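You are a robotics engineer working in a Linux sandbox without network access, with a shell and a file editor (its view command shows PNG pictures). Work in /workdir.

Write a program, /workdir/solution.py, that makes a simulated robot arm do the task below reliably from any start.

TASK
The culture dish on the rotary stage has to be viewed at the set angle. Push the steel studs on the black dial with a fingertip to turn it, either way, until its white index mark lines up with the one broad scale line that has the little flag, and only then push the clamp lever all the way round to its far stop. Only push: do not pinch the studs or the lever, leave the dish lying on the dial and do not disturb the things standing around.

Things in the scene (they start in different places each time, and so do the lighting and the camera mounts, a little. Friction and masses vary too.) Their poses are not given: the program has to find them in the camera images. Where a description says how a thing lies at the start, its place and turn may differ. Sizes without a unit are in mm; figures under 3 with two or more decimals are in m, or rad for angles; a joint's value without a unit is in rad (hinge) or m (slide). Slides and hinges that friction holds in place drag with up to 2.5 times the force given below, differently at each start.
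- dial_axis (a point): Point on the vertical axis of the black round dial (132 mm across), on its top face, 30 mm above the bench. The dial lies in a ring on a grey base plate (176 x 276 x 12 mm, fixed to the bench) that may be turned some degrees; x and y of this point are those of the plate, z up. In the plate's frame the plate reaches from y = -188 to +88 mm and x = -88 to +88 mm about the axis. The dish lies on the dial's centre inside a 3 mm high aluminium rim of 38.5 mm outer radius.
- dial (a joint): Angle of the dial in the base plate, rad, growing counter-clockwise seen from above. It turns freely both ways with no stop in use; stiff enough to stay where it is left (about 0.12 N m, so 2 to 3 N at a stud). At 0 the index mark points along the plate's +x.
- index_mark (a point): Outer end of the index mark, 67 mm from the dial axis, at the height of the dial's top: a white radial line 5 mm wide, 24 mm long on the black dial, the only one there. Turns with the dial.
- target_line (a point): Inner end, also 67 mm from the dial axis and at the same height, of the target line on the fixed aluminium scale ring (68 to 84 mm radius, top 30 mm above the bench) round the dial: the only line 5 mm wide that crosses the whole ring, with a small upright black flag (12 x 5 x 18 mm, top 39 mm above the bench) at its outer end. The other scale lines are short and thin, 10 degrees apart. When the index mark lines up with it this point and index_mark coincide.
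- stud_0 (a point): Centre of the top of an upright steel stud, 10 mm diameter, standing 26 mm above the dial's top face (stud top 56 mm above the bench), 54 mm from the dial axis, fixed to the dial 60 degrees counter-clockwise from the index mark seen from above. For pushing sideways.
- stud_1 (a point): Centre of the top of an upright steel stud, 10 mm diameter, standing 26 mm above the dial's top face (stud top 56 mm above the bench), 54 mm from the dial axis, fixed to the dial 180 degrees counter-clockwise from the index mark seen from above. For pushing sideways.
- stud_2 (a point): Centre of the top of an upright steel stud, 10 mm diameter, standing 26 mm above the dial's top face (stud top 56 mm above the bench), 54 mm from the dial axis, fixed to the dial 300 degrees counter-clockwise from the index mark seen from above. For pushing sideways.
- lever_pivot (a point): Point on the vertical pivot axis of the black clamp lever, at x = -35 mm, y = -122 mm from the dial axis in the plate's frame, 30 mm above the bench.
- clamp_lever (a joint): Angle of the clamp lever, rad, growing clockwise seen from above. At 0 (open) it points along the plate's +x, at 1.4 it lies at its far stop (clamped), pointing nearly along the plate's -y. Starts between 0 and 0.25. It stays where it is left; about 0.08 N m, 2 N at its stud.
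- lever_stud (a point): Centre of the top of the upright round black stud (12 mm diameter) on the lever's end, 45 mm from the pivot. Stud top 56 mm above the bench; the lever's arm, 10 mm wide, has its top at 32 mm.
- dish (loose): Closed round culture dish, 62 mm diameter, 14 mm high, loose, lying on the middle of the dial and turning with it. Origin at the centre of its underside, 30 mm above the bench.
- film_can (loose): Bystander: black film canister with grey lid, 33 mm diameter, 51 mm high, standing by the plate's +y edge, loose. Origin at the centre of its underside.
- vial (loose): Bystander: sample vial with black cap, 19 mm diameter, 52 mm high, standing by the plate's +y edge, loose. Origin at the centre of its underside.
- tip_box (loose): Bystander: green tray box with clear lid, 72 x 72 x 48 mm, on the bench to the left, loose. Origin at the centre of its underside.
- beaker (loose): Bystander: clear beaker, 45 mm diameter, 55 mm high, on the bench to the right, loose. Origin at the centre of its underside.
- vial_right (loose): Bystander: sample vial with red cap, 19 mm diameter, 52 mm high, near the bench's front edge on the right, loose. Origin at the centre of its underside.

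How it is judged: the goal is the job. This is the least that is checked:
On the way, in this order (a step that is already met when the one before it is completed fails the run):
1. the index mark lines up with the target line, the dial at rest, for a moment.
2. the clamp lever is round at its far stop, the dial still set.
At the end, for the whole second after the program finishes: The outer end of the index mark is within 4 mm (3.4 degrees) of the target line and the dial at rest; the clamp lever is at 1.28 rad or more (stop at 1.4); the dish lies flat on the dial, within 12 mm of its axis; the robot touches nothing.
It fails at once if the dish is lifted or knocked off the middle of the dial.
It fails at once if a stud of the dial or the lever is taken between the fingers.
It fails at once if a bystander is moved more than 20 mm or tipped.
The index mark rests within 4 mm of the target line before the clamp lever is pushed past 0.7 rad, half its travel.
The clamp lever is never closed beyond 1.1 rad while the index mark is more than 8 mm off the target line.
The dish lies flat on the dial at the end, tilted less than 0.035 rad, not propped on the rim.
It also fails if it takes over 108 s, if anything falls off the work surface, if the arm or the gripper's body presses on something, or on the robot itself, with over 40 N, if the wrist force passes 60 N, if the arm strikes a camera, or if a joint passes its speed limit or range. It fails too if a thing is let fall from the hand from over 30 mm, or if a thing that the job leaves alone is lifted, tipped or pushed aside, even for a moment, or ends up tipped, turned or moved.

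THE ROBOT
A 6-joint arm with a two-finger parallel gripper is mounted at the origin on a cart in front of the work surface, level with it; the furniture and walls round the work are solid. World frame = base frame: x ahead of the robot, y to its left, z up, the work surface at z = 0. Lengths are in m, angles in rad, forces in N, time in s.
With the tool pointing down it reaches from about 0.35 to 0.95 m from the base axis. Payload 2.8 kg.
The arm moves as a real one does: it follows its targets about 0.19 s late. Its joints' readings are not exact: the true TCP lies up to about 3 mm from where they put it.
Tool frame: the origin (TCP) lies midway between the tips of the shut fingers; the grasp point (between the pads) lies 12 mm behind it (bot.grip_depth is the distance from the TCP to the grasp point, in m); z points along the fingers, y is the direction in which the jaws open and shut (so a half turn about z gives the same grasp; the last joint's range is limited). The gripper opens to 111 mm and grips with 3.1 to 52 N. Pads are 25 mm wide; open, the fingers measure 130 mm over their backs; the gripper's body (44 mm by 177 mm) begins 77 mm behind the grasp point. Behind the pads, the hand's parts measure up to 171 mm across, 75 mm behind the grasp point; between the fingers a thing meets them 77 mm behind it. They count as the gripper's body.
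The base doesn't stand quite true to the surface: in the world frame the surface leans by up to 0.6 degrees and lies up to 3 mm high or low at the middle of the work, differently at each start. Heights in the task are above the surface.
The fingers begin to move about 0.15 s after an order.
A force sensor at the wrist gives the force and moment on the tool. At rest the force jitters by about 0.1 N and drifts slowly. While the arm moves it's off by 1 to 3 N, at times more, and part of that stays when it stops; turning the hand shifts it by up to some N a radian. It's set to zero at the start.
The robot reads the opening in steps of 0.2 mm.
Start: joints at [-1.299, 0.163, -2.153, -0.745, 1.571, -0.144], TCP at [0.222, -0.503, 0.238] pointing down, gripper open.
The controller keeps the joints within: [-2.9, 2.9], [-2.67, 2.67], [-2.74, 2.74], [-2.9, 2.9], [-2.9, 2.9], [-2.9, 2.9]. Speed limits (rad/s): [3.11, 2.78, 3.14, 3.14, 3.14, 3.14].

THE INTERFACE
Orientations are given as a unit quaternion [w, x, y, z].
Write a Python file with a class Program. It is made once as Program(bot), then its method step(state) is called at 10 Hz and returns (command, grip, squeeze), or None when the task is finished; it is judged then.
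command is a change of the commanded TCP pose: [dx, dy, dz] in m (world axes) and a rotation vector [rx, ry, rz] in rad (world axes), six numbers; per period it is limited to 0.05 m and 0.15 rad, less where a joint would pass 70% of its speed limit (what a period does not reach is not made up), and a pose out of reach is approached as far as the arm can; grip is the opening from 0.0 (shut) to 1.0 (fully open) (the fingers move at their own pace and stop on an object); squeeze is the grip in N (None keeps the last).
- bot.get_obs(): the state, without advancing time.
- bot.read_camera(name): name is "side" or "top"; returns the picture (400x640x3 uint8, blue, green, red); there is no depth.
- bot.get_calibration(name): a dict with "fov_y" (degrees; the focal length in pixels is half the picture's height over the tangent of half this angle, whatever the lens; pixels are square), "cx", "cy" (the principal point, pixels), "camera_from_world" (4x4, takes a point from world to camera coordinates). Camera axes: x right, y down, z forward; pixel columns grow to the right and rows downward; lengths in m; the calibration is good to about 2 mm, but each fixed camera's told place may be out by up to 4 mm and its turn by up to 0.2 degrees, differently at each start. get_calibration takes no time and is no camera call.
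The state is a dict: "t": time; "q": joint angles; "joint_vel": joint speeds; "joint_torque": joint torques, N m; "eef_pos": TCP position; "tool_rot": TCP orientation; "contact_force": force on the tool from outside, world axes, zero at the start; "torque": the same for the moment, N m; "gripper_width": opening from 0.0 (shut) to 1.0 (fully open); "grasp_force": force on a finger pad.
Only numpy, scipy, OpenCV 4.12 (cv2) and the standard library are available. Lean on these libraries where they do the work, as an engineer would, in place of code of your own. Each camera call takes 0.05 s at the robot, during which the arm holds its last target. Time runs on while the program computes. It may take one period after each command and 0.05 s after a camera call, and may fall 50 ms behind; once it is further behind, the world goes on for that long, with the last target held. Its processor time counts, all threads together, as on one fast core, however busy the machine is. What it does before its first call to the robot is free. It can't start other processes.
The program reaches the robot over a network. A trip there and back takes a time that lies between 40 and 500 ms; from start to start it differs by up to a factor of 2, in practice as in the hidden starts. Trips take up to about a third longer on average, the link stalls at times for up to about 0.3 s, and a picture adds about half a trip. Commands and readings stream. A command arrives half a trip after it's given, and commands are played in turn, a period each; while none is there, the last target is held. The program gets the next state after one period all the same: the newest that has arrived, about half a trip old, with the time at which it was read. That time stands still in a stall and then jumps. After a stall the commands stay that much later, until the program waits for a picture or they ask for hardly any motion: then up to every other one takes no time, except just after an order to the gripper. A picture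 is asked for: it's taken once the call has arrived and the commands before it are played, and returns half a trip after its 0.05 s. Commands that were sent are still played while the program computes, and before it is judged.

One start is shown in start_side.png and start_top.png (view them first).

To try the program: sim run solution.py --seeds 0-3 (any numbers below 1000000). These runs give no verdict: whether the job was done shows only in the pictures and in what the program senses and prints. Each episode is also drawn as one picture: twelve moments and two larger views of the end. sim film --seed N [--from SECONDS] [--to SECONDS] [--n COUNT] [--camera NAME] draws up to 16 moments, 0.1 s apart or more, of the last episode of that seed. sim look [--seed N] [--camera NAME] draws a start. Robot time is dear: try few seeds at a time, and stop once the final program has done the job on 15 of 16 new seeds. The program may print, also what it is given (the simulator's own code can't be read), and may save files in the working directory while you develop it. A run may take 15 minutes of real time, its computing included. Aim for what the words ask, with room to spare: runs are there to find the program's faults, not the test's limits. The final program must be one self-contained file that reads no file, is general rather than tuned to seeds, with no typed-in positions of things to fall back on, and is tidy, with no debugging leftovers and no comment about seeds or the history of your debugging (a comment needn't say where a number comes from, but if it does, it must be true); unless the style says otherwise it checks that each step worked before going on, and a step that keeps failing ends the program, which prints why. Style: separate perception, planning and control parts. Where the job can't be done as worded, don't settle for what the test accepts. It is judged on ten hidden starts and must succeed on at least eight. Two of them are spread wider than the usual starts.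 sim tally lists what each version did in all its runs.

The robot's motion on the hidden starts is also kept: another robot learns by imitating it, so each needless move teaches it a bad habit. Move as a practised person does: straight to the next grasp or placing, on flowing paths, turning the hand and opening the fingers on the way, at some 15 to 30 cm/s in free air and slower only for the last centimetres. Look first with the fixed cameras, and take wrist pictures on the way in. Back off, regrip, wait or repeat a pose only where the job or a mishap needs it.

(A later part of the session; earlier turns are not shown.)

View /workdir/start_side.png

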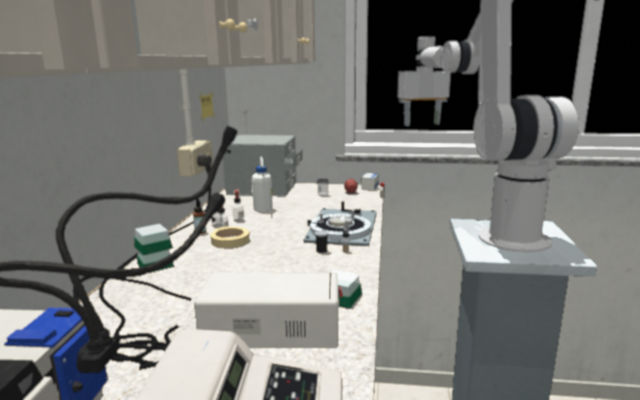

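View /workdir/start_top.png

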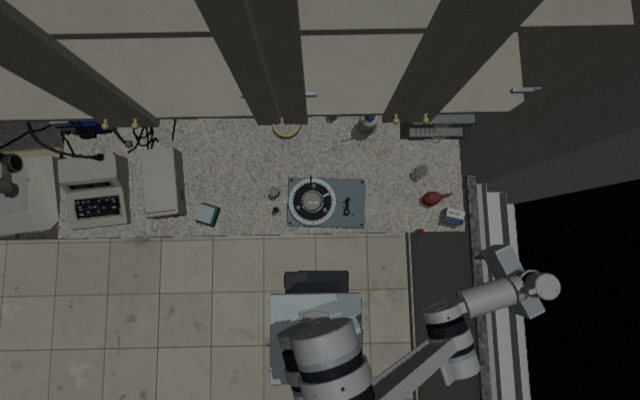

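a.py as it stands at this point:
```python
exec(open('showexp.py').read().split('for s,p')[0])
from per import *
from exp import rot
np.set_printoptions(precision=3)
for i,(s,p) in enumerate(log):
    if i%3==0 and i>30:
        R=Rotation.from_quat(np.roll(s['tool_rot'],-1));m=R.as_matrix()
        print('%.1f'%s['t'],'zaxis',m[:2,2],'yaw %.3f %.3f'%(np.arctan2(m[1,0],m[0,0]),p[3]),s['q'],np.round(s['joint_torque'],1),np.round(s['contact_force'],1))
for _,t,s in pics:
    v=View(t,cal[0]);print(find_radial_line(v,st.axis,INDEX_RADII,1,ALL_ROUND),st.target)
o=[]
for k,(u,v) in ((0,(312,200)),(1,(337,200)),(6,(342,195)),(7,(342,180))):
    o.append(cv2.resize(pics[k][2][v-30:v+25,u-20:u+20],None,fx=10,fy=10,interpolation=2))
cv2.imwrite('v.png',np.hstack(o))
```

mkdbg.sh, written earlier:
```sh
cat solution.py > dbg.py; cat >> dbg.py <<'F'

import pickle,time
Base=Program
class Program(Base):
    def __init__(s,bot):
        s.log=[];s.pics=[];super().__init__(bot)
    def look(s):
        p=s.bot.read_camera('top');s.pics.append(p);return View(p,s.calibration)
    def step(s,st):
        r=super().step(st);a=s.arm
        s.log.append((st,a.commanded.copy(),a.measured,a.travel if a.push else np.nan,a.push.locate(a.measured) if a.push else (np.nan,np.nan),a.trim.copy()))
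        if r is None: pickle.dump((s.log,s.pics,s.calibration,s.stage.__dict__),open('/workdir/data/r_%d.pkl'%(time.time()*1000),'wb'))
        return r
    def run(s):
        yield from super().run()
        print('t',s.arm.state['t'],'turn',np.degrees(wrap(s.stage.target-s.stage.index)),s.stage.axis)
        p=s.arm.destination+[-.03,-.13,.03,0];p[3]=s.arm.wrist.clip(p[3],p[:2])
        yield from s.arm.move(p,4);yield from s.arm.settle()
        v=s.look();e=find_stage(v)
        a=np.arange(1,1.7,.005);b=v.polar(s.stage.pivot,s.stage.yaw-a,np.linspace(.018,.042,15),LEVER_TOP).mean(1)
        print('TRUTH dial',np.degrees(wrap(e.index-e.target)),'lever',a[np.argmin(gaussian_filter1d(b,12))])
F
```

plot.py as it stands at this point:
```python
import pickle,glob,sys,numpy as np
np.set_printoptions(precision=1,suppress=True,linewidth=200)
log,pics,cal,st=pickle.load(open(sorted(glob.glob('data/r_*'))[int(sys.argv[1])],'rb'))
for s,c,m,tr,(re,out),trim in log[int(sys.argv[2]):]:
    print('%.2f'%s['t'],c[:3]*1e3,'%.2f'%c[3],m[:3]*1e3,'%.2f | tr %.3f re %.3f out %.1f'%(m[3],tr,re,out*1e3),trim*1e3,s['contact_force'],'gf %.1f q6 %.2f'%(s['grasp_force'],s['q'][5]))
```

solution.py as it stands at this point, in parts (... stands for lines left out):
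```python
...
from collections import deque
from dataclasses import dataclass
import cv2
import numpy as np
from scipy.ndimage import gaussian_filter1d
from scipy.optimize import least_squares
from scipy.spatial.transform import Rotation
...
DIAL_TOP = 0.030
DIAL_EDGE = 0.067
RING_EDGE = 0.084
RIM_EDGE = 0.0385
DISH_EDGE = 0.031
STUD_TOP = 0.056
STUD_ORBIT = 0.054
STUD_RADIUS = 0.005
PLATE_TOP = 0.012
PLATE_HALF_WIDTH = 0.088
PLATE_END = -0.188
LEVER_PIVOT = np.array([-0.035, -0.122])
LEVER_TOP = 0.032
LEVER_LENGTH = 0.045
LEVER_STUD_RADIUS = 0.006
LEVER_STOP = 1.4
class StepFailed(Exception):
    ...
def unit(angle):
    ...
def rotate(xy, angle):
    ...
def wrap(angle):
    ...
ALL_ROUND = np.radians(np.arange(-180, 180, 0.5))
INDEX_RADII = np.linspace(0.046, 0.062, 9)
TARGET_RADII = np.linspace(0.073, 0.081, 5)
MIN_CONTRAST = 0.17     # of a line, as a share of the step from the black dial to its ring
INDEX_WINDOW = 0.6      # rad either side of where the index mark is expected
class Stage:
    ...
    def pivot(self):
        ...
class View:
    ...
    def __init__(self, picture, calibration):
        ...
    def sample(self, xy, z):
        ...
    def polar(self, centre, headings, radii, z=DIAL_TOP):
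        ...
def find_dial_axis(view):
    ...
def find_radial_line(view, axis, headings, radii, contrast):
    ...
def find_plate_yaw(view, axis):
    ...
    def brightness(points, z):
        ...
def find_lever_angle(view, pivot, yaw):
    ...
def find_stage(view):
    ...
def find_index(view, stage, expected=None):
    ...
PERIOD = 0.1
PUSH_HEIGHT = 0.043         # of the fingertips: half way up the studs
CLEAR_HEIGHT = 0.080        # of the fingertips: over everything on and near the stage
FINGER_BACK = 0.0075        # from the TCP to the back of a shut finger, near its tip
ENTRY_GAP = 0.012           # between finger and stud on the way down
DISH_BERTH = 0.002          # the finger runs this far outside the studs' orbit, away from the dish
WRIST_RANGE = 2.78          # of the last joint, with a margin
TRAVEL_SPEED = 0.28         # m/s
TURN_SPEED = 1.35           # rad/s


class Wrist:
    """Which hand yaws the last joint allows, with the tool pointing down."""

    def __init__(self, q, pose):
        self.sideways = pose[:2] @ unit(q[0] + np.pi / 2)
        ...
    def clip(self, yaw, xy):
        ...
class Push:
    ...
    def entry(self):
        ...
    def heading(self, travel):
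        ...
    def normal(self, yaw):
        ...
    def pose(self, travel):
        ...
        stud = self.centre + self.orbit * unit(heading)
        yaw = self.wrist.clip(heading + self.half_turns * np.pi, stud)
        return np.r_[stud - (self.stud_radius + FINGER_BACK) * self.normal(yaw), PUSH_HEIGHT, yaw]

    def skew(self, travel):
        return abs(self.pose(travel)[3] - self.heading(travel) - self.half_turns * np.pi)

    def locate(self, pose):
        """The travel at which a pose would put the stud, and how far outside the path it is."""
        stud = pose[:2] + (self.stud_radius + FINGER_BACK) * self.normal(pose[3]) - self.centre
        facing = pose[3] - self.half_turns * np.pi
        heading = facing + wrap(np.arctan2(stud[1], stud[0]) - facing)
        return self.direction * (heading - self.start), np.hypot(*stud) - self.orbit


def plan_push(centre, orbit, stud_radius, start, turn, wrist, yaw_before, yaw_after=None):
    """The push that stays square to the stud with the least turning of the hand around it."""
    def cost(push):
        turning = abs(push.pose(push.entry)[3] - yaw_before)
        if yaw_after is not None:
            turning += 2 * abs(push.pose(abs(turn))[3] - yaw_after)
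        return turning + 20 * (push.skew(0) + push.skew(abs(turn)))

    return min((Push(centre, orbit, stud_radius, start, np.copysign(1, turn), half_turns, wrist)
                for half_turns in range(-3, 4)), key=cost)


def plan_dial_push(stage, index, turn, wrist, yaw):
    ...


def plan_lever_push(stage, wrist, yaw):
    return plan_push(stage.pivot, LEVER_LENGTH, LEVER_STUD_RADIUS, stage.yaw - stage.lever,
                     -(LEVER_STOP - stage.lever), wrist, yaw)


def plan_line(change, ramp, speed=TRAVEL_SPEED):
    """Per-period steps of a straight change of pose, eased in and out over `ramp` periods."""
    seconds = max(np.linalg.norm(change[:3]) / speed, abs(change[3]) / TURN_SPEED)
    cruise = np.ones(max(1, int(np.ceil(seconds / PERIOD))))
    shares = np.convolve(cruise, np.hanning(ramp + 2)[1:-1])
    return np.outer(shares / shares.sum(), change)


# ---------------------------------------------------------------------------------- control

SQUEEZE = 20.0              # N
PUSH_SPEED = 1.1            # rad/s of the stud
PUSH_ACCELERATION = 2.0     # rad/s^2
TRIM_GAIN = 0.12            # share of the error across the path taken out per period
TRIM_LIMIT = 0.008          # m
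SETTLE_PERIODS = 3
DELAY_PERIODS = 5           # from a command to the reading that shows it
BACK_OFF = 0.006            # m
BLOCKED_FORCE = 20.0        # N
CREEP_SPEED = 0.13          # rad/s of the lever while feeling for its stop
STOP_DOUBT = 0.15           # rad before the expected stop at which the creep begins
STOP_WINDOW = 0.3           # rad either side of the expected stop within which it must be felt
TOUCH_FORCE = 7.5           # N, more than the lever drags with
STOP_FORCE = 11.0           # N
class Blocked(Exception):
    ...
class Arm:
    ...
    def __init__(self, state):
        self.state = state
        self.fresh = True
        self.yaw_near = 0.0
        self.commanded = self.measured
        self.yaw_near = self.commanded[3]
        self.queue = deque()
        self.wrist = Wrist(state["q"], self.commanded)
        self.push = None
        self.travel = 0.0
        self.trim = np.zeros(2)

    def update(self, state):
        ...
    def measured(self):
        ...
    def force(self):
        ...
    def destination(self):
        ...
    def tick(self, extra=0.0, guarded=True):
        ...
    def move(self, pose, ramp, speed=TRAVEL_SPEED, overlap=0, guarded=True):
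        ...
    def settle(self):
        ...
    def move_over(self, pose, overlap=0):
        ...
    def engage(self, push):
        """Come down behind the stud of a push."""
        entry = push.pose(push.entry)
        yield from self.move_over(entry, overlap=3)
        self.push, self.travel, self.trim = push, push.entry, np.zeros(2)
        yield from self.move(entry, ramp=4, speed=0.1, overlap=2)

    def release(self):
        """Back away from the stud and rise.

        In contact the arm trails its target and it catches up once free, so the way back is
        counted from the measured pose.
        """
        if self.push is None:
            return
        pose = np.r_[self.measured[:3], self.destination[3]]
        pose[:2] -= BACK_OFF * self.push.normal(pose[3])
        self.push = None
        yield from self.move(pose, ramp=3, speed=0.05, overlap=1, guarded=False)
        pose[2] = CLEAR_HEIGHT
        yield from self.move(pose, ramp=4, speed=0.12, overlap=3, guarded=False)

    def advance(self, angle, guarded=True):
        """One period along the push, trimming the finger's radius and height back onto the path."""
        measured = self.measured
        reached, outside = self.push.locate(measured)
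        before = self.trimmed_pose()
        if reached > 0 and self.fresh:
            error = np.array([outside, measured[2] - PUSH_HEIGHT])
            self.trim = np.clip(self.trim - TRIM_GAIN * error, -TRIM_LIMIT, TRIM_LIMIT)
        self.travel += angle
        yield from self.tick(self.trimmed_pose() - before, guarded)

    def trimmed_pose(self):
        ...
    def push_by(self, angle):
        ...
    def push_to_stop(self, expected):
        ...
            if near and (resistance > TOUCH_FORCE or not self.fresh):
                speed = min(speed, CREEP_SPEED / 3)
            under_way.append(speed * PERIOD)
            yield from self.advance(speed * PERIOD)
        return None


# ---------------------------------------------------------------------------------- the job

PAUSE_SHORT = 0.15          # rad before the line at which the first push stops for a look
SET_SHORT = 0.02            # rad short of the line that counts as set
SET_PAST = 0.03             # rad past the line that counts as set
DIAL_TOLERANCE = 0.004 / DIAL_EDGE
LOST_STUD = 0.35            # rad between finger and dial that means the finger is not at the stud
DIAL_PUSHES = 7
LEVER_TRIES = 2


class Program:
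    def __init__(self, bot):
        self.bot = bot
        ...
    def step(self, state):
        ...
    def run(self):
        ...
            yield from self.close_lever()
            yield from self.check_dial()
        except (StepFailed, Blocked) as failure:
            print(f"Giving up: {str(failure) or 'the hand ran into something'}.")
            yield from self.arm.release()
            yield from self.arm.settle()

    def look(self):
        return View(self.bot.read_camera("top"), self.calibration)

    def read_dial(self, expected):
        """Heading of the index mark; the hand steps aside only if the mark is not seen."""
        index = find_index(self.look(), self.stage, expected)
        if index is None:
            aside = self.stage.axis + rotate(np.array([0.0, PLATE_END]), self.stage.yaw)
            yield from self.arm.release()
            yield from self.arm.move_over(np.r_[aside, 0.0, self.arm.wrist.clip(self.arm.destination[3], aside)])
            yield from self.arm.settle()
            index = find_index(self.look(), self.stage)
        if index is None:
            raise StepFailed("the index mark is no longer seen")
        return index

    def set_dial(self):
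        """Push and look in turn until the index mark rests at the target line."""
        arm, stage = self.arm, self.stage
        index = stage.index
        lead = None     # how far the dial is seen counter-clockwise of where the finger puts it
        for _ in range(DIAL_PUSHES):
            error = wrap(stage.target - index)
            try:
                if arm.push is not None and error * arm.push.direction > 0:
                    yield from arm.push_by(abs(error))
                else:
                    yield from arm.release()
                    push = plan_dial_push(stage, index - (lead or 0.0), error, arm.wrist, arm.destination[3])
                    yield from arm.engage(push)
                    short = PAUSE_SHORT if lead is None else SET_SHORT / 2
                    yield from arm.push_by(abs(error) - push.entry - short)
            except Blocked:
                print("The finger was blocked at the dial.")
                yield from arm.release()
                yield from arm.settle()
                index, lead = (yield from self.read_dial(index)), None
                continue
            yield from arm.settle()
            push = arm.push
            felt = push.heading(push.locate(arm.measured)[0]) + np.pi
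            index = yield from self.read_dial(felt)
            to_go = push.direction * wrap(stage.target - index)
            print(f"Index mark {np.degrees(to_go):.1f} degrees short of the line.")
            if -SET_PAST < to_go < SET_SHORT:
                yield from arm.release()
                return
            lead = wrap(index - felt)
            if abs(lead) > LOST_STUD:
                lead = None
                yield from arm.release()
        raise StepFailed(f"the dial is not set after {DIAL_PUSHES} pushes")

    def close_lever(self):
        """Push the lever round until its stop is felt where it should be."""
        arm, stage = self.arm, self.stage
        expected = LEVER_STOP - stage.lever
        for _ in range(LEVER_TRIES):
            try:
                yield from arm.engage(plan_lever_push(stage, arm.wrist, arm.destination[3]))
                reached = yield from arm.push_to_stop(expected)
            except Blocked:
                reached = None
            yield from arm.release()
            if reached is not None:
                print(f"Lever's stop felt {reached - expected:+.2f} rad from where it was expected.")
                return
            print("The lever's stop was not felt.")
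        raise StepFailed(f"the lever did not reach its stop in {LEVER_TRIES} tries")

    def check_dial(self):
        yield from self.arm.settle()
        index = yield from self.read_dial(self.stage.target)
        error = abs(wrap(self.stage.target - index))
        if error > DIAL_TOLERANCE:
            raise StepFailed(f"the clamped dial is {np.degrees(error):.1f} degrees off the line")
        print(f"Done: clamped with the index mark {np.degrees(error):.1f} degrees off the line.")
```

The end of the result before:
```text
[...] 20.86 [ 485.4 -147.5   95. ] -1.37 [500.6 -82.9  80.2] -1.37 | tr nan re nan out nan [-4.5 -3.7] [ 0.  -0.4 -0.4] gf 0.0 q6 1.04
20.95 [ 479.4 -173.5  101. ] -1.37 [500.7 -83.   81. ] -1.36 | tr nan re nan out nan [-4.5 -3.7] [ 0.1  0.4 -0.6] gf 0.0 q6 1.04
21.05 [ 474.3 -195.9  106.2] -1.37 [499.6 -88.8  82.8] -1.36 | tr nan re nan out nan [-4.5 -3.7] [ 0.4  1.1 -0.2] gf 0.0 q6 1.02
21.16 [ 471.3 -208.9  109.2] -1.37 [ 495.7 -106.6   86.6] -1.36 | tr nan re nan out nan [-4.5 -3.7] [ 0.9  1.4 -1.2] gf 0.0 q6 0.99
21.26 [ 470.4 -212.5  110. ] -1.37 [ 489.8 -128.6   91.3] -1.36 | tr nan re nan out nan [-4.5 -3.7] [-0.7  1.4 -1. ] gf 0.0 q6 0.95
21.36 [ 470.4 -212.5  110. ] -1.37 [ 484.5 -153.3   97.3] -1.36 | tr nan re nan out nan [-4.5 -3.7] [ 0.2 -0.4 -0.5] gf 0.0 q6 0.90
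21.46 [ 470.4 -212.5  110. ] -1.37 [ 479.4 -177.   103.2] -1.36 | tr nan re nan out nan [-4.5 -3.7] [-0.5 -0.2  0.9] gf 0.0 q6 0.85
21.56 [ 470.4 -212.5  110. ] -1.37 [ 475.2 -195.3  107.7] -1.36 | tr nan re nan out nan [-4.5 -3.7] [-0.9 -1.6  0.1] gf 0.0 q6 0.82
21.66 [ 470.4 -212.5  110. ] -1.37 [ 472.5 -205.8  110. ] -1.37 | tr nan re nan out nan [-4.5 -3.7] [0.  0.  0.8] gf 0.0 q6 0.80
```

```bash
cd /workdir; python - <<'E'
s=open('solution.py').read()
def rep(a,b):
    global s
    assert s.count(a)==1,a
    s=s.replace(a,b)
def between(a,b,new):
    global s
    i=s.index(a);j=s.index(b,i);s=s[:i]+new+s[j:]
between('    def locate(self, pose):','def plan_push(','''    def reached(self, pose):
        """The travel at which a finger in this pose has the stud."""
        stud = pose[:2] + (self.stud_radius + FINGER_BACK) * self.normal(pose[3]) - self.centre
        facing = pose[3] - self.half_turns * np.pi
        heading = facing + wrap(np.arctan2(stud[1], stud[0]) - facing)
        return self.direction * (heading - self.start)

    def tracking_error(self, pose):
        """How far a measured pose lies from the path's pose of the same yaw.

        The hand's yaw hardly gives way under load, so it tells which command a late reading
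        belongs to. Where the wrist is at its limit, only the error across the path is known.
        """
        travel = self.direction * (pose[3] - self.half_turns * np.pi - self.start)
        if max(self.skew(travel), self.skew(self.reached(pose))) > 1e-6:
            travel = self.reached(pose)
        return pose[:3] - self.pose(travel)[:3]


''')
between('def plan_line(','# ----------------------------------------------------------------------------------','''def plan_nudge(index, target):
    """The straight move that takes the stud opposite the index mark to its place."""
    return np.r_[STUD_ORBIT * (unit(index) - unit(target)), 0.0, 0.0]


def eased(seconds, ramp):
    """Per-period shares of a motion that takes `seconds` at full speed, with ramps of `ramp` periods."""
    shares = np.convolve(np.ones(max(1, int(np.ceil(seconds / PERIOD)))), np.hanning(ramp + 2)[1:-1])
    return shares / shares.sum()


def plan_line(change, ramp, speed):
    """Per-period steps of a straight change of pose."""
    seconds = max(np.linalg.norm(change[:3]) / speed, abs(change[3]) / TURN_SPEED)
    return np.outer(eased(seconds, ramp), change)


def plan_sweep(angle, end_speed=0.0):
    """Per-period steps of a stud's travel through an angle, slowing to an end speed."""
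    steps = angle * eased(angle / PUSH_SPEED, ramp=6)
    braking = slice(np.argmax(steps), None)
    steps[braking] = np.maximum(steps[braking], end_speed * PERIOD)
    return steps * angle / steps.sum()


''')
rep('TURN_SPEED = 1.35           # rad/s\n','TURN_SPEED = 1.35           # rad/s of the hand\nPUSH_SPEED = 1.1            # rad/s of a pushed stud\n')
rep('''PUSH_SPEED = 1.1            # rad/s of the stud
PUSH_ACCELERATION = 2.0     # rad/s^2
TRIM_GAIN = 0.12            # share of the error across the path taken out per period
TRIM_LIMIT = 0.008          # m
''','''TRIM_GAIN = 0.13            # share of the tracking error taken out per period
TRIM_LIMIT = 0.008          # m
''')
rep('DELAY_PERIODS = 5           # from a command to the reading that shows it\n','')
s=s.replace('np.zeros(2)','np.zeros(3)')
rep('''        self.push = None
        yield from self.move(pose, ramp=3''','''        pose[2] += BACK_OFF / 2
        self.push = None
        yield from self.move(pose, ramp=3''')
between('    def advance(','# ---------------------------------------------------------------------------------- the job','''    def advance(self, angle):
        """One period along the push, trimming out what joint friction holds the finger off its path."""
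        step = self.push.pose(self.travel + angle) - self.push.pose(self.travel)
        self.travel += angle
        if self.fresh and self.push.reached(self.measured) > 0:
            error = self.push.tracking_error(self.measured)
            trim = np.clip(self.trim - TRIM_GAIN * error, -TRIM_LIMIT, TRIM_LIMIT)
            step[:3] += trim - self.trim
            self.trim = trim
        yield from self.tick(step)

    def sweep_to(self, travel, end_speed=0.0):
        for angle in plan_sweep(travel - self.travel, end_speed):
            yield from self.advance(angle)

    def push_to_stop(self, expected):
        """Sweep to just short of the expected travel, then creep until the stop pushes back.

        Returns the travel at which it did, or None if no stop is where one should be.
        """
        unloaded = self.force
        yield from self.sweep_to(expected - STOP_DOUBT, CREEP_SPEED)
        while self.travel < expected + 2 * STOP_WINDOW:
            reached = self.push.reached(self.measured)
            resistance = -(self.force - unloaded)[:2] @ self.push.normal(self.measured[3])
            if reached > expected + STOP_WINDOW:
                break
            if reached > expected - STOP_WINDOW and resistance > STOP_FORCE:
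                return reached
            wary = resistance > TOUCH_FORCE or not self.fresh
            yield from self.advance(CREEP_SPEED * PERIOD / (3 if wary else 1))
        return None


''')
between('    def look(self):','    def close_lever','''    def look(self):
        view = View(self.bot.read_camera("top"), self.calibration)
        self.arm.update(self.bot.get_obs())
        return view

    def read_dial(self, view, expected):
        """Heading of the index mark; if the view does not show it, the hand steps aside for another."""
        arm, stage = self.arm, self.stage
        index = find_index(view, stage, expected)
        if index is None:
            aside = stage.axis + rotate(np.array([0.0, PLATE_END]), stage.yaw)
            yield from arm.release()
            yield from arm.move_over(np.r_[aside, CLEAR_HEIGHT, arm.wrist.clip(arm.destination[3], aside)])
            yield from arm.settle()
            index = find_index(self.look(), stage)
        if index is None:
            raise StepFailed("the index mark is no longer seen")
        return index

    def push_dial(self, index, lead):
        """One push towards the line: a nudge if the finger is behind the stud, else a whole sweep."""
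        arm, stage = self.arm, self.stage
        turn = wrap(stage.target - index)
        if arm.push is not None and 0 < turn * arm.push.direction < LONGEST_NUDGE:
            yield from arm.move(arm.destination + plan_nudge(index, stage.target), ramp=3, speed=NUDGE_SPEED)
            return
        yield from arm.release()
        yield from arm.engage(plan_dial_push(stage, index - (lead or 0.0), turn, arm.wrist, arm.destination[3]))
        yield from arm.sweep_to(abs(turn) - (PAUSE_SHORT if lead is None else SET_SHORT / 2))

    def set_dial(self):
        """Push and look in turn until the index mark rests at the line."""
        arm, stage = self.arm, self.stage
        index = stage.index
        lead = None     # how far the dial is seen counter-clockwise of where the finger has it
        for _ in range(DIAL_PUSHES):
            try:
                yield from self.push_dial(index, lead)
            except Blocked:
                print("The finger was blocked at the dial.")
                yield from arm.release()
                yield from arm.settle()
                index, lead = (yield from self.read_dial(self.look(), index)), None
                continue
            yield from arm.settle()
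            view, push = self.look(), arm.push
            felt = push.heading(push.reached(arm.measured)) + np.pi
            index = yield from self.read_dial(view, felt)
            to_go = push.direction * wrap(stage.target - index)
            print(f"Index mark {np.degrees(to_go):.1f} degrees short of the line.")
            if -SET_PAST < to_go < SET_SHORT:
                yield from arm.release()
                return
            lead = wrap(index - felt)
            if abs(lead) > LOST_STUD:
                lead = None
                yield from arm.release()
        raise StepFailed(f"the dial is not set after {DIAL_PUSHES} pushes")

''')
rep("self.read_dial(self.stage.target)","self.read_dial(self.look(), self.stage.target)")
rep("DIAL_PUSHES = 7","LONGEST_NUDGE = 0.5         # rad\nNUDGE_SPEED = 0.025         # m/s\nDIAL_PUSHES = 7")
open('solution.py','w').write(s)
E
sed -i 's/a.push.locate(a.measured) if a.push else (np.nan,np.nan)/(a.push.reached(a.measured),a.push.tracking_error(a.measured)) if a.push else (np.nan,np.zeros(3))/; s/p=s.bot.read_camera(.top.);s.pics.append(p);return View(p,s.calibration)/v=super().look();s.pics.append(v.grey);return v/' mkdbg.sh
sed -i "s/re %.3f out %.1f'%(m\[3\],tr,re,out\*1e3)/re %.3f'%(m[3],tr,re),out*1e3/" plot.py
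sh mkdbg.sh; for s in 1 5 9; do sim run dbg.py --seeds $s; done; python plot.py -3 38 | head -135
```

```text
seed 1: ran (18.61 s)
  peaks (forces smoothed over 0.04 s; joint_speed as a share of its limit): {'wrist_N': 25.09, 'joint_speed': 0.39}
  printed:
    Index mark 15.8 degrees short of the line.
    Index mark -0.4 degrees short of the line.
    Lever's stop felt +0.01 rad from where it was expected.
    Done: clamped with the index mark 0.6 degrees off the line.
    t 15.7917 turn 145.9242103451206 [0.47188881 0.08015211]
    TRUTH dial 0.6533503183766786 lever 1.3949999999999916
seed 1 drawn, picture: /workdir/pics/film_17_1.png
1 run
seed 5: ran (18.52 s)
  peaks (forces smoothed over 0.04 s; joint_speed as a share of its limit): {'wrist_N': 18.44, 'joint_speed': 0.37}
  printed:
    Index mark 10.2 degrees short of the line.
    Index mark 0.8 degrees short of the line.
    Lever's stop felt -0.00 rad from where it was expected.
    Done: clamped with the index mark 0.7 degrees off the line.
    t 15.7833 turn 156.5199190783746 [0.48076707 0.09768311]
    TRUTH dial -0.7044793723956599 lever 1.3849999999999918
seed 5 drawn, picture: /workdir/pics/film_18_5.png
1 run
seed 9: ran (20.75 s)
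  peaks (forces smoothed over 0.04 s; joint_speed as a share of its limit): {'wrist_N': 36.01, 'joint_speed': 0.42}
  printed:
    Index mark 9.7 degrees short of the line.
    Index mark -0.1 degrees short of the line.
    Lever's stop felt +0.12 rad from where it was expected.
    Done: clamped with the index mark 1.6 degrees off the line.
    t 17.925 turn -153.80559241793804 [ 0.49610237 -0.06090431]
    TRUTH dial -1.5730328827208497 lever 1.379999999999992
seed 9 drawn, picture: /workdir/pics/film_19_9.png
1 run
4.03 [520.1 111.2  43. ] -2.35 [525.4  96.3  49.3] -2.62 | tr 0.058 re -0.216 [-1.2 -0.9  6.3] [0. 0. 0.] [-1.7  0.5 -0.7] gf 0.0 q6 2.65
4.14 [516.5 116.3  43. ] -2.24 [525.3  97.2  44.2] -2.61 | tr 0.167 re -0.200 [-1.2 -0.8  1.2] [0. 0. 0.] [0.1 0.5 0.2] gf 0.0 q6 2.64
4.24 [512.3 120.9  43. ] -2.13 [525.5  99.2  43.7] -2.57 | tr 0.275 re -0.172 [-0.3 -0.7  0.7] [0. 0. 0.] [-0.3 -0.2 -0.5] gf 0.0 q6 2.61
4.34 [507.6 125.1  43. ] -2.02 [525.8 102.4  44.6] -2.51 | tr 0.384 re -0.128 [ 1.3 -0.7  1.6] [0. 0. 0.] [-0.  -0.5  0.7] gf 0.0 q6 2.55
4.44 [502.5 128.7  43. ] -1.91 [525.8 106.1  45.3] -2.43 | tr 0.493 re -0.075 [ 3.4 -1.2  2.3] [0. 0. 0.] [-0.5 -6.1 -0.7] gf 2.1 q6 2.48
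4.54 [497.1 131.7  43. ] -1.81 [524.7 110.9  45.9] -2.33 | tr 0.602 re -0.002 [ 5.2 -1.3  2.9] [0. 0. 0.] [ 1.3 -6.   1.5] gf 2.2 q6 2.39
4.63 [490.6 134.3  42.6] -1.70 [521.6 115.3  45.7] -2.24 | tr 0.710 re 0.087 [ 5.4 -1.2  2.7] [-0.7  0.2 -0.4] [ 3.6 -5.4  3.2] gf 2.3 q6 2.30
4.74 [483.9 136.2  42.4] -1.59 [517.3 120.4  45.3] -2.12 | tr 0.819 re 0.197 [ 5.5 -1.1  2.3] [-1.4  0.3 -0.6] [ 3.8 -4.2  4.8] gf 2.4 q6 2.20
4.84 [477.1 137.5  42.1] -1.48 [512.6 124.6  44.8] -2.01 | tr 0.928 re 0.302 [ 5.6 -0.9  1.8] [-2.1  0.4 -0.9] [ 4.2 -2.4  5.5] gf 2.5 q6 2.10
4.94 [470.1 138.   42. ] -1.37 [507.4 128.3  44.2] -1.90 | tr 1.037 re 0.410 [ 5.5 -0.8  1.2] [-2.9  0.5 -1. ] [ 4.3 -2.   6.2] gf 2.5 q6 2.00
5.04 [463.2 137.9  41.9] -1.26 [501.6 131.5  43.6] -1.79 | tr 1.146 re 0.523 [ 5.2 -0.6  0.6] [-3.5  0.6 -1.1] [ 3.8 -0.4  6.2] gf 2.6 q6 1.90
5.14 [456.4 137.   41.9] -1.15 [495.2 134.   43.1] -1.68 | tr 1.254 re 0.643 [ 4.5 -0.3  0.1] [-4.1  0.6 -1.1] [ 5.5 -0.7  6.6] gf 2.6 q6 1.79
5.22 [449.9 135.5  41.9] -1.04 [489.5 135.7  42.6] -1.59 | tr 1.363 re 0.745 [ 3.9 -0.2 -0.4] [-4.6  0.6 -1.1] [5.3 1.7 6.1] gf 2.6 q6 1.71
5.34 [443.7 133.3  42. ] -0.94 [481.4 137.1  42.2] -1.47 | tr 1.472 re 0.888 [ 3.  -0.  -0.8] [-5.   0.6 -1. ] [ 3.9 -0.7  5.6] gf 2.6 q6 1.58
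5.44 [437.8 130.4  42.2] -0.83 [474.5 137.6  41.9] -1.36 | tr 1.581 re 1.011 [ 2.2  0.1 -1.1] [-5.3  0.6 -0.8] [5.5 0.2 4.9] gf 2.5 q6 1.48
5.54 [432.4 127.   42.3] -0.72 [467.6 137.4  41.8] -1.25 | tr 1.690 re 1.131 [ 1.6  0.1 -1.2] [-5.5  0.6 -0.7] [ 6.5 -0.4  6.1] gf 2.4 q6 1.37
5.64 [427.4 123.   42.5] -0.61 [460.8 136.5  41.8] -1.14 | tr 1.798 re 1.249 [ 1.   0.3 -1.2] [-5.7  0.6 -0.5] [ 7.1 -1.2  1.5] gf 2.2 q6 1.26
5.74 [423.1 118.4  42.7] -0.50 [453.9 135.7  41.8] -1.03 | tr 1.907 re 1.366 [ 0.2  1.2 -1.2] [-5.7  0.4 -0.3] [ 5.3  0.1 -0.6] gf 2.1 q6 1.15
5.84 [419.2 113.1  42.8] -0.39 [447.4 134.9  42.2] -0.92 | tr 2.016 re 1.467 [-0.3  2.7 -0.8] [-5.6  0.1 -0.2] [ 6.   0.  -0.7] gf 2.0 q6 1.04
5.94 [416.  107.3  42.8] -0.28 [441.3 133.6  42.8] -0.80 | tr 2.125 re 1.561 [-0.7  4.4 -0.2] [-5.5 -0.5 -0.2] [ 5.4  2.8 -1.5] gf 2.6 q6 0.93
6.04 [413.6 101.3  42.7] -0.18 [436.1 130.5  43.5] -0.69 | tr 2.228 re 1.658 [-0.8  4.9  0.5] [-5.4 -1.1 -0.3] [ 4.6  1.5 -2.8] gf 2.0 q6 0.81
6.14 [412.   96.1  42.6] -0.10 [431.3 126.8  44.3] -0.58 | tr 2.312 re 1.757 [-0.8  5.3  1.3] [-5.3 -1.8 -0.4] [ 3.   7.1 -5. ] gf 2.6 q6 0.69
6.22 [411.2  92.4  42.3] -0.04 [427.5 123.2  44.9] -0.49 | tr 2.366 re 1.840 [-1.   5.5  1.9] [-5.2 -2.5 -0.7] [-0.6  8.6 -3.4] gf 2.6 q6 0.59
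6.34 [411.   90.3  42. ] -0.02 [423.  117.5  45.1] -0.37 | tr 2.391 re 1.959 [-1.1  5.6  2.1] [-5.1 -3.3 -1. ] [-4.7  8.9 -0.9] gf 3.3 q6 0.45
6.44 [411.1  89.3  41.8] -0.01 [419.9 111.8  45.1] -0.26 | tr 2.397 re 2.066 [-1.1  5.1  2.1] [-4.9 -3.9 -1.2] [-3.4  9.1  1.5] gf 3.4 q6 0.34
6.53 [411.1  89.3  41.8] -0.01 [417.7 106.6  44.8] -0.17 | tr 2.397 re 2.162 [-1.2  4.4  1.8] [-4.9 -3.9 -1.2] [-4.7  8.3  2.1] gf 3.3 q6 0.24
6.64 [411.1  89.3  41.8] -0.01 [416.  101.3  44.6] -0.09 | tr 2.397 re 2.257 [-1.3  3.4  1.6] [-4.9 -3.9 -1.2] [-5.5  6.7  2.6] gf 3.2 q6 0.14
6.74 [411.1  89.3  41.8] -0.01 [415.3  97.7  44.3] -0.05 | tr 2.397 re 2.319 [-1.2  2.6  1.3] [-4.9 -3.9 -1.2] [-5.1  5.6  3.5] gf 3.1 q6 0.09
6.84 [411.1  88.7  41.8] -0.01 [415.   94.1  43.9] -0.00 | tr 2.397 re 2.382 [-1.   1.3  0.9] [-4.9 -3.9 -1.2] [-5.1  7.   1.9] gf 3.0 q6 0.06
7.30 [411.1  86.8  41.8] -0.01 [414.9  94.   43.9] -0.00 | tr 2.397 re 2.383 [-1.   1.3  0.9] [-4.9 -3.9 -1.2] [-4.9  6.   2.5] gf 2.9 q6 0.04
7.39 [411.1  84.3  41.8] -0.01 [415.   94.   43.9] -0.00 | tr 2.397 re 2.383 [-0.9  1.3  0.9] [-4.9 -3.9 -1.2] [-4.9  6.   2.7] gf 2.9 q6 0.04
7.50 [411.1  81.9  41.8] -0.01 [414.9  94.   43.9] -0.00 | tr 2.397 re 2.384 [-1.   1.3  0.9] [-4.9 -3.9 -1.2] [-5.   6.3  3.1] gf 2.9 q6 0.04
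7.60 [411.1  79.4  41.8] -0.01 [414.9  93.6  43.9] -0.00 | tr 2.397 re 2.390 [-1.   1.   0.9] [-4.9 -3.9 -1.2] [-5.7  6.6  3.2] gf 3.0 q6 0.03
7.70 [411.1  76.9  41.8] -0.01 [414.8  92.5  43.9] -0.00 | tr 2.397 re 2.409 [-1.1 -0.2  0.9] [-4.9 -3.9 -1.2] [-5.   5.9  2.1] gf 2.9 q6 0.03
7.80 [411.1  75.1  41.8] -0.01 [414.8  90.6  43.8] -0.00 | tr 2.397 re 2.443 [-1.1 -2.1  0.8] [-4.9 -3.9 -1.2] [-5.3  5.8  2.5] gf 2.7 q6 0.03
7.90 [411.1  74.5  41.8] -0.01 [414.8  88.3  43.8] -0.00 | tr 2.397 re 2.484 [-1.1 -4.4  0.8] [-4.9 -3.9 -1.2] [-4.8  5.6  1.2] gf 2.6 q6 0.02
7.99 [411.1  74.5  41.8] -0.01 [414.9  86.   43.7] -0.00 | tr 2.397 re 2.523 [-1.  -6.7  0.7] [-4.9 -3.9 -1.2] [-4.5  5.6  1.8] gf 2.5 q6 0.02
8.10 [411.1  74.5  41.8] -0.01 [414.9  83.3  43.7] -0.00 | tr 2.397 re 2.569 [-1.  -9.4  0.7] [-4.9 -3.9 -1.2] [-4.7  5.4  1.2] gf 2.3 q6 0.01
8.18 [411.1  74.5  41.8] -0.01 [415.   81.5  43.7] -0.00 | tr 2.397 re 2.601 [ -0.9 -11.2   0.7] [-4.9 -3.9 -1.2] [-3.7  5.1  0.5] gf 2.3 q6 0.01
8.30 [411.5  75.3  42.2] -0.01 [415.1  78.9  43.8] -0.00 | tr nan re nan [0. 0. 0.] [-4.9 -3.9 -1.2] [-4.4  5.1  1.1] gf 2.2 q6 0.00
8.72 [412.5  77.9  43.4] -0.01 [415.1  78.9  43.7] -0.00 | tr nan re nan [0. 0. 0.] [-4.9 -3.9 -1.2] [-3.8  4.9  0.4] gf 2.1 q6 -0.00
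8.83 [413.8  81.4  45.1] -0.01 [415.1  78.9  43.7] -0.00 | tr nan re nan [0. 0. 0.] [-4.9 -3.9 -1.2] [-4.   4.8  0.6] gf 2.1 q6 -0.00
8.93 [414.8  84.   46.3] -0.01 [415.1  78.9  43.8] -0.00 | tr nan re nan [0. 0. 0.] [-4.9 -3.9 -1.2] [-4.   4.7  0.4] gf 2.1 q6 -0.00
9.03 [415.2  84.9  48.3] -0.01 [415.1  78.9  43.7] -0.00 | tr nan re nan [0. 0. 0.] [-4.9 -3.9 -1.2] [-3.7  4.6  0.4] gf 2.1 q6 -0.00
9.13 [415.2  84.9  53.8] -0.01 [415.1  78.9  43.7] -0.00 | tr nan re nan [0. 0. 0.] [-4.9 -3.9 -1.2] [-3.2  4.9  1.3] gf 2.1 q6 0.00
9.23 [415.2  84.9  63.4] -0.01 [413.4  79.7  43.1] -0.01 | tr nan re nan [0. 0. 0.] [-4.9 -3.9 -1.2] [0.5 0.7 0.3] gf 0.0 q6 0.01
9.32 [416.2  83.7  72.9] -0.01 [413.3  81.4  44.3] -0.01 | tr nan re nan [0. 0. 0.] [-4.9 -3.9 -1.2] [-0.2  0.6  0. ] gf 0.0 q6 0.01
9.43 [420.3  78.7  78.5] 0.01 [414.8  83.4  47.4] -0.01 | tr nan re nan [0. 0. 0.] [-4.9 -3.9 -1.2] [0.3 0.6 0.1] gf 0.0 q6 0.02
9.53 [428.6  68.8  80. ] 0.04 [414.5  84.2  50.7] -0.01 | tr nan re nan [0. 0. 0.] [-4.9 -3.9 -1.2] [-0.5  0.7 -0.6] gf 0.0 q6 0.02
9.63 [440.   55.2  80. ] 0.09 [414.6  84.4  57.3] -0.01 | tr nan re nan [0. 0. 0.] [-4.9 -3.9 -1.2] [-0.4  0.2 -0.3] gf 0.0 q6 0.02
9.73 [452.5  40.4  80. ] 0.14 [415.6  84.3  66.5] -0.01 | tr nan re nan [0. 0. 0.] [-4.9 -3.9 -1.2] [0.6 0.3 0.3] gf 0.0 q6 0.02
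9.83 [464.9  25.5  80. ] 0.19 [419.   83.7  75.4] 0.01 | tr nan re nan [0. 0. 0.] [-4.9 -3.9 -1.2] [0.4 0.6 0.8] gf 0.0 q6 0.00
9.93 [477.3  10.7  80. ] 0.24 [425.2  78.1  80.6] 0.04 | tr nan re nan [0. 0. 0.] [-4.9 -3.9 -1.2] [ 0.3  1.2 -0.2] gf 0.0 q6 -0.04
10.03 [488.7  -2.9  80. ] 0.28 [434.   67.8  82.1] 0.07 | tr nan re nan [0. 0. 0.] [-4.9 -3.9 -1.2] [ 0.6  0.3 -0.1] gf 0.0 q6 -0.10
10.13 [497.  -12.8  78.7] 0.31 [445.   54.7  82.4] 0.11 | tr -0.267 re -1.700 [-62.2  82.7  39.4] [0. 0. 0.] [1.2 0.3 0.4] gf 0.0 q6 -0.17
10.22 [501.2 -17.8  74.1] 0.33 [456.6  41.6  83.6] 0.16 | tr -0.267 re -1.575 [-49.8  67.8  40.6] [0. 0. 0.] [0.8 0.3 1.3] gf 0.0 q6 -0.24
10.33 [502.2 -19.   66.1] 0.33 [470.9  25.8  85.7] 0.21 | tr -0.267 re -1.341 [-34.4  49.7  42.7] [0. 0. 0.] [ 1.7 -0.8 -0.1] gf 0.0 q6 -0.32
10.43 [502.2 -19.   56.9] 0.33 [482.   12.8  86.3] 0.25 | tr -0.267 re -1.072 [-22.3  35.1  43.3] [0. 0. 0.] [0.2 0.  0.8] gf 0.0 q6 -0.39
10.53 [502.2 -19.   48.9] 0.33 [492.2   0.6  85.9] 0.29 | tr -0.267 re -0.751 [-11.2  21.4  42.9] [0. 0. 0.] [ 0.3 -1.3  0. ] gf 0.0 q6 -0.45
10.63 [502.3 -19.2  44.3] 0.33 [499.9  -8.5  83.5] 0.32 | tr -0.261 re -0.494 [-2.8 11.2 40.5] [0. 0. 0.] [ 1.1 -0.2 -0.4] gf 0.0 q6 -0.49
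10.73 [503.  -20.1  43. ] 0.31 [501.2 -12.9  75.5] 0.33 | tr -0.237 re -0.397 [-1.1  6.2 32.5] [0. 0. 0.] [-0.3  0.2 -0.4] gf 0.0 q6 -0.52
10.83 [504.3 -22.2  43. ] 0.25 [502.  -15.8  65.6] 0.33 | tr -0.185 re -0.333 [-0.1  3.2 22.6] [0. 0. 0.] [-1.1  2.2  0.8] gf 0.0 q6 -0.52
10.93 [506.1 -25.5  43. ] 0.17 [501.3 -17.3  54.8] 0.34 | tr -0.104 re -0.309 [-0.9  1.7 11.8] [0. 0. 0.] [0.4 1.  0.8] gf 0.0 q6 -0.53
11.03 [508.  -29.8  43. ] 0.07 [500.8 -18.3  47.1] 0.33 | tr -0.005 re -0.291 [-1.4  0.7  4.1] [0. 0. 0.] [-0.4  0.2  0.5] gf 0.0 q6 -0.53
11.13 [509.5 -34.4  43. ] -0.03 [501.5 -19.4  43.8] 0.32 | tr 0.099 re -0.262 [-1.2  0.3  0.8] [0. 0. 0.] [-0.   0.9 -0.4] gf 0.0 q6 -0.51
11.23 [510.5 -39.2  43. ] -0.14 [503.2 -21.2  43.6] 0.28 | tr 0.204 re -0.212 [-0.4 -0.   0.6] [0. 0. 0.] [-0.1  1.2  0.5] gf 0.0 q6 -0.48
11.32 [511.  -44.1  43. ] -0.24 [505.4 -23.7  44.5] 0.22 | tr 0.308 re -0.147 [ 0.4 -0.2  1.5] [0. 0. 0.] [-0.2  2.3  0. ] gf 0.0 q6 -0.43
11.43 [511. -49.  43.] -0.34 [508.5 -27.7  45.6] 0.13 | tr 0.413 re -0.050 [ 1.6 -0.5  2.6] [0. 0. 0.] [-0.8 -0.4 -1.2] gf 0.0 q6 -0.34
11.53 [510.2 -53.8  42.5] -0.45 [510.9 -31.7  46.5] 0.05 | tr 0.518 re 0.041 [ 2.5 -0.8  3.5] [-0.3  0.1 -0.5] [ 0.3 -0.8 -0.9] gf 0.0 q6 -0.26
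11.63 [508.8 -58.5  42.1] -0.55 [512.4 -36.7  46.5] -0.06 | tr 0.622 re 0.145 [ 2.5 -0.8  3.5] [-0.6  0.2 -0.9] [-1.1  0.1 -0. ] gf 0.0 q6 -0.16
11.73 [507.  -63.1  41.6] -0.66 [513.4 -41.3  46.6] -0.17 | tr 0.727 re 0.238 [ 2.6 -0.7  3.6] [-1.   0.3 -1.4] [ 3.3  3.3 -0.9] gf 2.1 q6 -0.07
11.83 [504.6 -67.5  41.1] -0.76 [514.1 -46.1  46.8] -0.27 | tr 0.831 re 0.333 [ 3.  -0.6  3.8] [-1.4  0.4 -1.9] [ 5.7  3.9 -0.8] gf 2.3 q6 0.03
11.93 [501.9 -71.5  40.6] -0.86 [514.1 -51.   46.8] -0.37 | tr 0.930 re 0.430 [ 3.2 -0.6  3.8] [-1.8  0.5 -2.4] [7.3 2.8 2.3] gf 2.5 q6 0.12
12.02 [499.3 -74.5  40.2] -0.94 [513.5 -55.1  46.4] -0.46 | tr 1.011 re 0.512 [ 3.1 -0.6  3.4] [-2.2  0.5 -2.8] [8.2 1.9 3. ] gf 2.5 q6 0.20
12.13 [497.3 -76.3  39.8] -1.00 [512.6 -60.8  45.7] -0.58 | tr 1.063 re 0.626 [ 3.4 -0.8  2.7] [-2.6  0.6 -3.2] [3.5 3.6 3.9] gf 2.1 q6 0.31
12.23 [496.  -77.   39.5] -1.02 [511.7 -65.7  45.3] -0.69 | tr 1.087 re 0.717 [ 4.2 -1.   2.3] [-3.2  0.8 -3.5] [-0.1  5.6  2.9] gf 1.6 q6 0.41
12.33 [495.  -77.3  39.3] -1.03 [510.  -70.2  45.1] -0.79 | tr 1.100 re 0.809 [ 4.5 -1.3  2.1] [-3.8  1.  -3.7] [3.7 2.  4.7] gf 2.0 q6 0.50
12.43 [494.  -77.5  39. ] -1.04 [508.2 -73.8  45.1] -0.87 | tr 1.113 re 0.885 [ 4.7 -1.6  2.1] [-4.4  1.2 -4. ] [4.1 1.  6.4] gf 2.2 q6 0.57
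12.53 [493.  -77.7  38.7] -1.06 [506.1 -76.9  44.9] -0.94 | tr 1.126 re 0.958 [ 4.6 -1.9  1.9] [-5.   1.4 -4.3] [4.9 0.1 4.9] gf 2.3 q6 0.64
12.63 [492.  -77.9  38.5] -1.07 [504.4 -78.6  44.5] -0.99 | tr 1.139 re 1.005 [ 4.2 -2.   1.5] [-5.5  1.7 -4.5] [ 5.4 -0.   4.5] gf 2.3 q6 0.68
12.73 [491.1 -78.1  38.4] -1.08 [503.1 -79.4  44.2] -1.01 | tr 1.152 re 1.037 [ 3.7 -1.8  1.2] [-6.   1.9 -4.6] [ 5.4 -1.   4. ] gf 2.2 q6 0.70
12.83 [490.3 -78.3  38.3] -1.10 [502.  -79.9  43.9] -1.03 | tr 1.165 re 1.061 [ 3.1 -1.7  0.9] [-6.4  2.1 -4.7] [ 5.9 -0.7  2.9] gf 2.2 q6 0.72
12.93 [489.5 -78.5  38.2] -1.11 [500.9 -80.1  43.6] -1.05 | tr 1.178 re 1.083 [ 2.5 -1.4  0.6] [-6.7  2.3 -4.8] [ 6.4 -0.6  3. ] gf 2.2 q6 0.73
13.03 [488.8 -78.8  38.2] -1.12 [499.9 -80.3  43.3] -1.06 | tr 1.191 re 1.102 [ 2.  -1.2  0.3] [-7.   2.5 -4.8] [ 5.2 -1.   3. ] gf 2.2 q6 0.74
13.13 [488.2 -79.1  38.1] -1.14 [498.9 -80.6  43.1] -1.07 | tr 1.204 re 1.124 [ 1.4 -1.   0.1] [-7.2  2.6 -4.9] [ 5.8 -0.7  3.1] gf 2.1 q6 0.75
13.23 [487.6 -79.4  38.2] -1.15 [498.  -80.8  42.9] -1.09 | tr 1.217 re 1.144 [ 0.9 -0.8 -0.1] [-7.3  2.7 -4.8] [ 6.2 -1.2  2.4] gf 2.1 q6 0.77
13.33 [487.1 -79.7  38.2] -1.16 [497.1 -81.   42.7] -1.10 | tr 1.230 re 1.163 [ 0.4 -0.5 -0.3] [-7.3  2.8 -4.8] [ 6.  -1.   2.1] gf 2.1 q6 0.78
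13.43 [486.6 -80.   38.3] -1.17 [496.3 -81.2  42.6] -1.11 | tr 1.243 re 1.179 [ 0.1 -0.4 -0.4] [-7.4  2.8 -4.7] [ 5.8 -1.7  1.6] gf 2.1 q6 0.79
13.53 [486.1 -80.4  38.3] -1.19 [495.6 -81.5  42.5] -1.12 | tr 1.256 re 1.198 [-0.2 -0.2 -0.5] [-7.3  2.8 -4.7] [ 5.7 -1.9  1.9] gf 2.1 q6 0.80
13.63 [485.7 -80.8  38.4] -1.20 [495.  -81.9  42.6] -1.14 | tr 1.269 re 1.212 [-0.3 -0.2 -0.4] [-7.3  2.9 -4.6] [ 5.9 -2.5  1.4] gf 2.1 q6 0.82
13.73 [485.2 -81.1  38.4] -1.21 [494.4 -82.2  42.5] -1.15 | tr 1.282 re 1.228 [-0.4 -0.1 -0.5] [-7.2  2.9 -4.6] [ 5.6 -1.8  1.6] gf 2.1 q6 0.83
13.83 [484.8 -81.5  38.5] -1.23 [493.8 -82.5  42.5] -1.16 | tr 1.295 re 1.243 [-0.6  0.  -0.5] [-7.2  2.9 -4.5] [ 6.2 -1.7  1.1] gf 2.0 q6 0.84
13.93 [484.4 -81.9  38.6] -1.24 [493.5 -82.8  42.6] -1.18 | tr 1.308 re 1.251 [-0.4  0.1 -0.4] [-7.1  2.8 -4.4] [8.2 0.1 0.8] gf 3.7 q6 0.85
14.03 [485.3 -81.8  39. ] -1.24 [493.4 -83.   42.7] -1.19 | tr nan re nan [0. 0. 0.] [-7.1  2.8 -4.4] [12.3  2.  -1.4] gf 5.8 q6 0.86
14.13 [488.1 -81.7  40.3] -1.24 [493.3 -83.1  42.8] -1.20 | tr nan re nan [0. 0. 0.] [-7.1  2.8 -4.4] [15.9  4.1 -3.6] gf 7.9 q6 0.88
14.23 [491.7 -81.5  42.1] -1.24 [493.3 -83.2  42.9] -1.21 | tr nan re nan [0. 0. 0.] [-7.1  2.8 -4.4] [19.1  4.3 -5. ] gf 9.3 q6 0.89
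14.33 [495.4 -81.3  43.9] -1.24 [493.3 -83.3  43. ] -1.23 | tr nan re nan [0. 0. 0.] [-7.1  2.8 -4.4] [21.6  4.9 -7.2] gf 10.7 q6 0.90
14.43 [498.2 -81.1  45.2] -1.24 [493.2 -83.3  42.9] -1.23 | tr nan re nan [0. 0. 0.] [-7.1  2.8 -4.4] [22.7  5.1 -7.7] gf 11.1 q6 0.90
14.53 [499.1 -81.1  47.2] -1.24 [493.3 -83.4  43. ] -1.24 | tr nan re nan [0. 0. 0.] [-7.1  2.8 -4.4] [23.   4.8 -7.7] gf 11.4 q6 0.91
14.63 [499.1 -81.1  53. ] -1.24 [493.6 -83.5  42.4] -1.24 | tr nan re nan [0. 0. 0.] [-7.1  2.8 -4.4] [15.2  5.5  3.8] gf 8.0 q6 0.91
14.73 [499.1 -81.1  62.8] -1.24 [494.2 -83.7  42.2] -1.24 | tr nan re nan [0. 0. 0.] [-7.1  2.8 -4.4] [3.7 7.7 3.1] gf 3.2 q6 0.91
14.83 [499.1 -81.1  72.7] -1.24 [495.3 -84.7  42.7] -1.24 | tr nan re nan [0. 0. 0.] [-7.1  2.8 -4.4] [0.1 0.2 0.1] gf 0.0 q6 0.92
14.93 [499.1 -81.1  78.4] -1.24 [496.7 -85.1  44.2] -1.25 | tr nan re nan [0. 0. 0.] [-7.1  2.8 -4.4] [-0.4  0.1 -0.2] gf 0.0 q6 0.92
15.03 [499.1 -81.1  80. ] -1.24 [497.6 -84.   47.8] -1.24 | tr nan re nan [0. 0. 0.] [-7.1  2.8 -4.4] [ 0.3 -0.9 -0.3] gf 0.0 q6 0.92
15.13 [499.1 -81.1  80. ] -1.24 [498.1 -82.9  54.9] -1.24 | tr nan re nan [0. 0. 0.] [-7.1  2.8 -4.4] [-0.2 -0.4 -0.3] gf 0.0 q6 0.92
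15.23 [499.1 -81.1  80. ] -1.24 [499.1 -82.4  65.1] -1.24 | tr nan re nan [0. 0. 0.] [-7.1  2.8 -4.4] [-0.6  0.5 -0.8] gf 0.0 q6 0.92
15.32 [499.1 -81.1  80. ] -1.24 [499.8 -82.3  73.9] -1.24 | tr nan re nan [0. 0. 0.] [-7.1  2.8 -4.4] [ 0.3 -0.2 -0.8] gf 0.0 q6 0.92
15.43 [498.3 -84.7  80.8] -1.24 [499.1 -81.6  80.1] -1.24 | tr nan re nan [0. 0. 0.] [-7.1  2.8 -4.4] [-0.2 -0.3  1.2] gf 0.0 q6 0.92
15.89 [495.3 -97.7  83.8] -1.24 [499.1 -81.6  80.1] -1.24 | tr nan re nan [0. 0. 0.] [-7.1  2.8 -4.4] [-0.2  0.1 -0.4] gf 0.0 q6 0.92
15.99 [ 490.1 -120.1   89. ] -1.24 [499.1 -81.5  80.1] -1.24 | tr nan re nan [0. 0. 0.] [-7.1  2.8 -4.4] [-0.  -0.1 -0.2] gf 0.0 q6 0.92
16.08 [ 484.1 -146.1   95. ] -1.24 [499.  -81.5  80.1] -1.24 | tr nan re nan [0. 0. 0.] [-7.1  2.8 -4.4] [-0.1 -0.2 -0.3] gf 0.0 q6 0.92
16.19 [ 478.1 -172.1  101. ] -1.24 [498.9 -81.7  80.6] -1.24 | tr nan re nan [0. 0. 0.] [-7.1  2.8 -4.4] [-0.2  0.7 -0.5] gf 0.0 q6 0.92
16.28 [ 472.9 -194.5  106.2] -1.24 [498.  -87.3  82.4] -1.23 | tr nan re nan [0. 0. 0.] [-7.1  2.8 -4.4] [ 0.3  1.9 -0.8] gf 0.0 q6 0.90
16.39 [ 469.9 -207.5  109.2] -1.24 [ 494.3 -105.2   86.5] -1.23 | tr nan re nan [0. 0. 0.] [-7.1  2.8 -4.4] [1.2 1.6 0. ] gf 0.0 q6 0.87
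16.49 [ 469.1 -211.1  110. ] -1.24 [ 488.5 -127.3   91.3] -1.23 | tr nan re nan [0. 0. 0.] [-7.1  2.8 -4.4] [-0.9  0.2 -0.7] gf 0.0 q6 0.82
16.58 [ 469.1 -211.1  110. ] -1.24 [ 483.5 -149.9   96.7] -1.24 | tr nan re nan [0. 0. 0.] [-7.1  2.8 -4.4] [-0.8  0.1 -0.9] gf 0.0 q6 0.78
16.69 [ 469.1 -211.1  110. ] -1.24 [ 478.  -175.6  103.1] -1.24 | tr nan re nan [0. 0. 0.] [-7.1  2.8 -4.4] [ 1.4 -0.7  0.4] gf 0.0 q6 0.73
16.79 [ 469.1 -211.1  110. ] -1.24 [ 473.8 -194.   107.7] -1.24 | tr nan re nan [0. 0. 0.] [-7.1  2.8 -4.4] [-0.4 -0.3  0.1] gf 0.0 q6 0.70
16.89 [ 469.1 -211.1  110. ] -1.24 [ 469.3 -210.6  110.2] -1.24 | tr nan re nan [0. 0. 0.] [-7.1  2.8 -4.4] [ 0.7 -0.4  0.3] gf 0.0 q6 0.68
```

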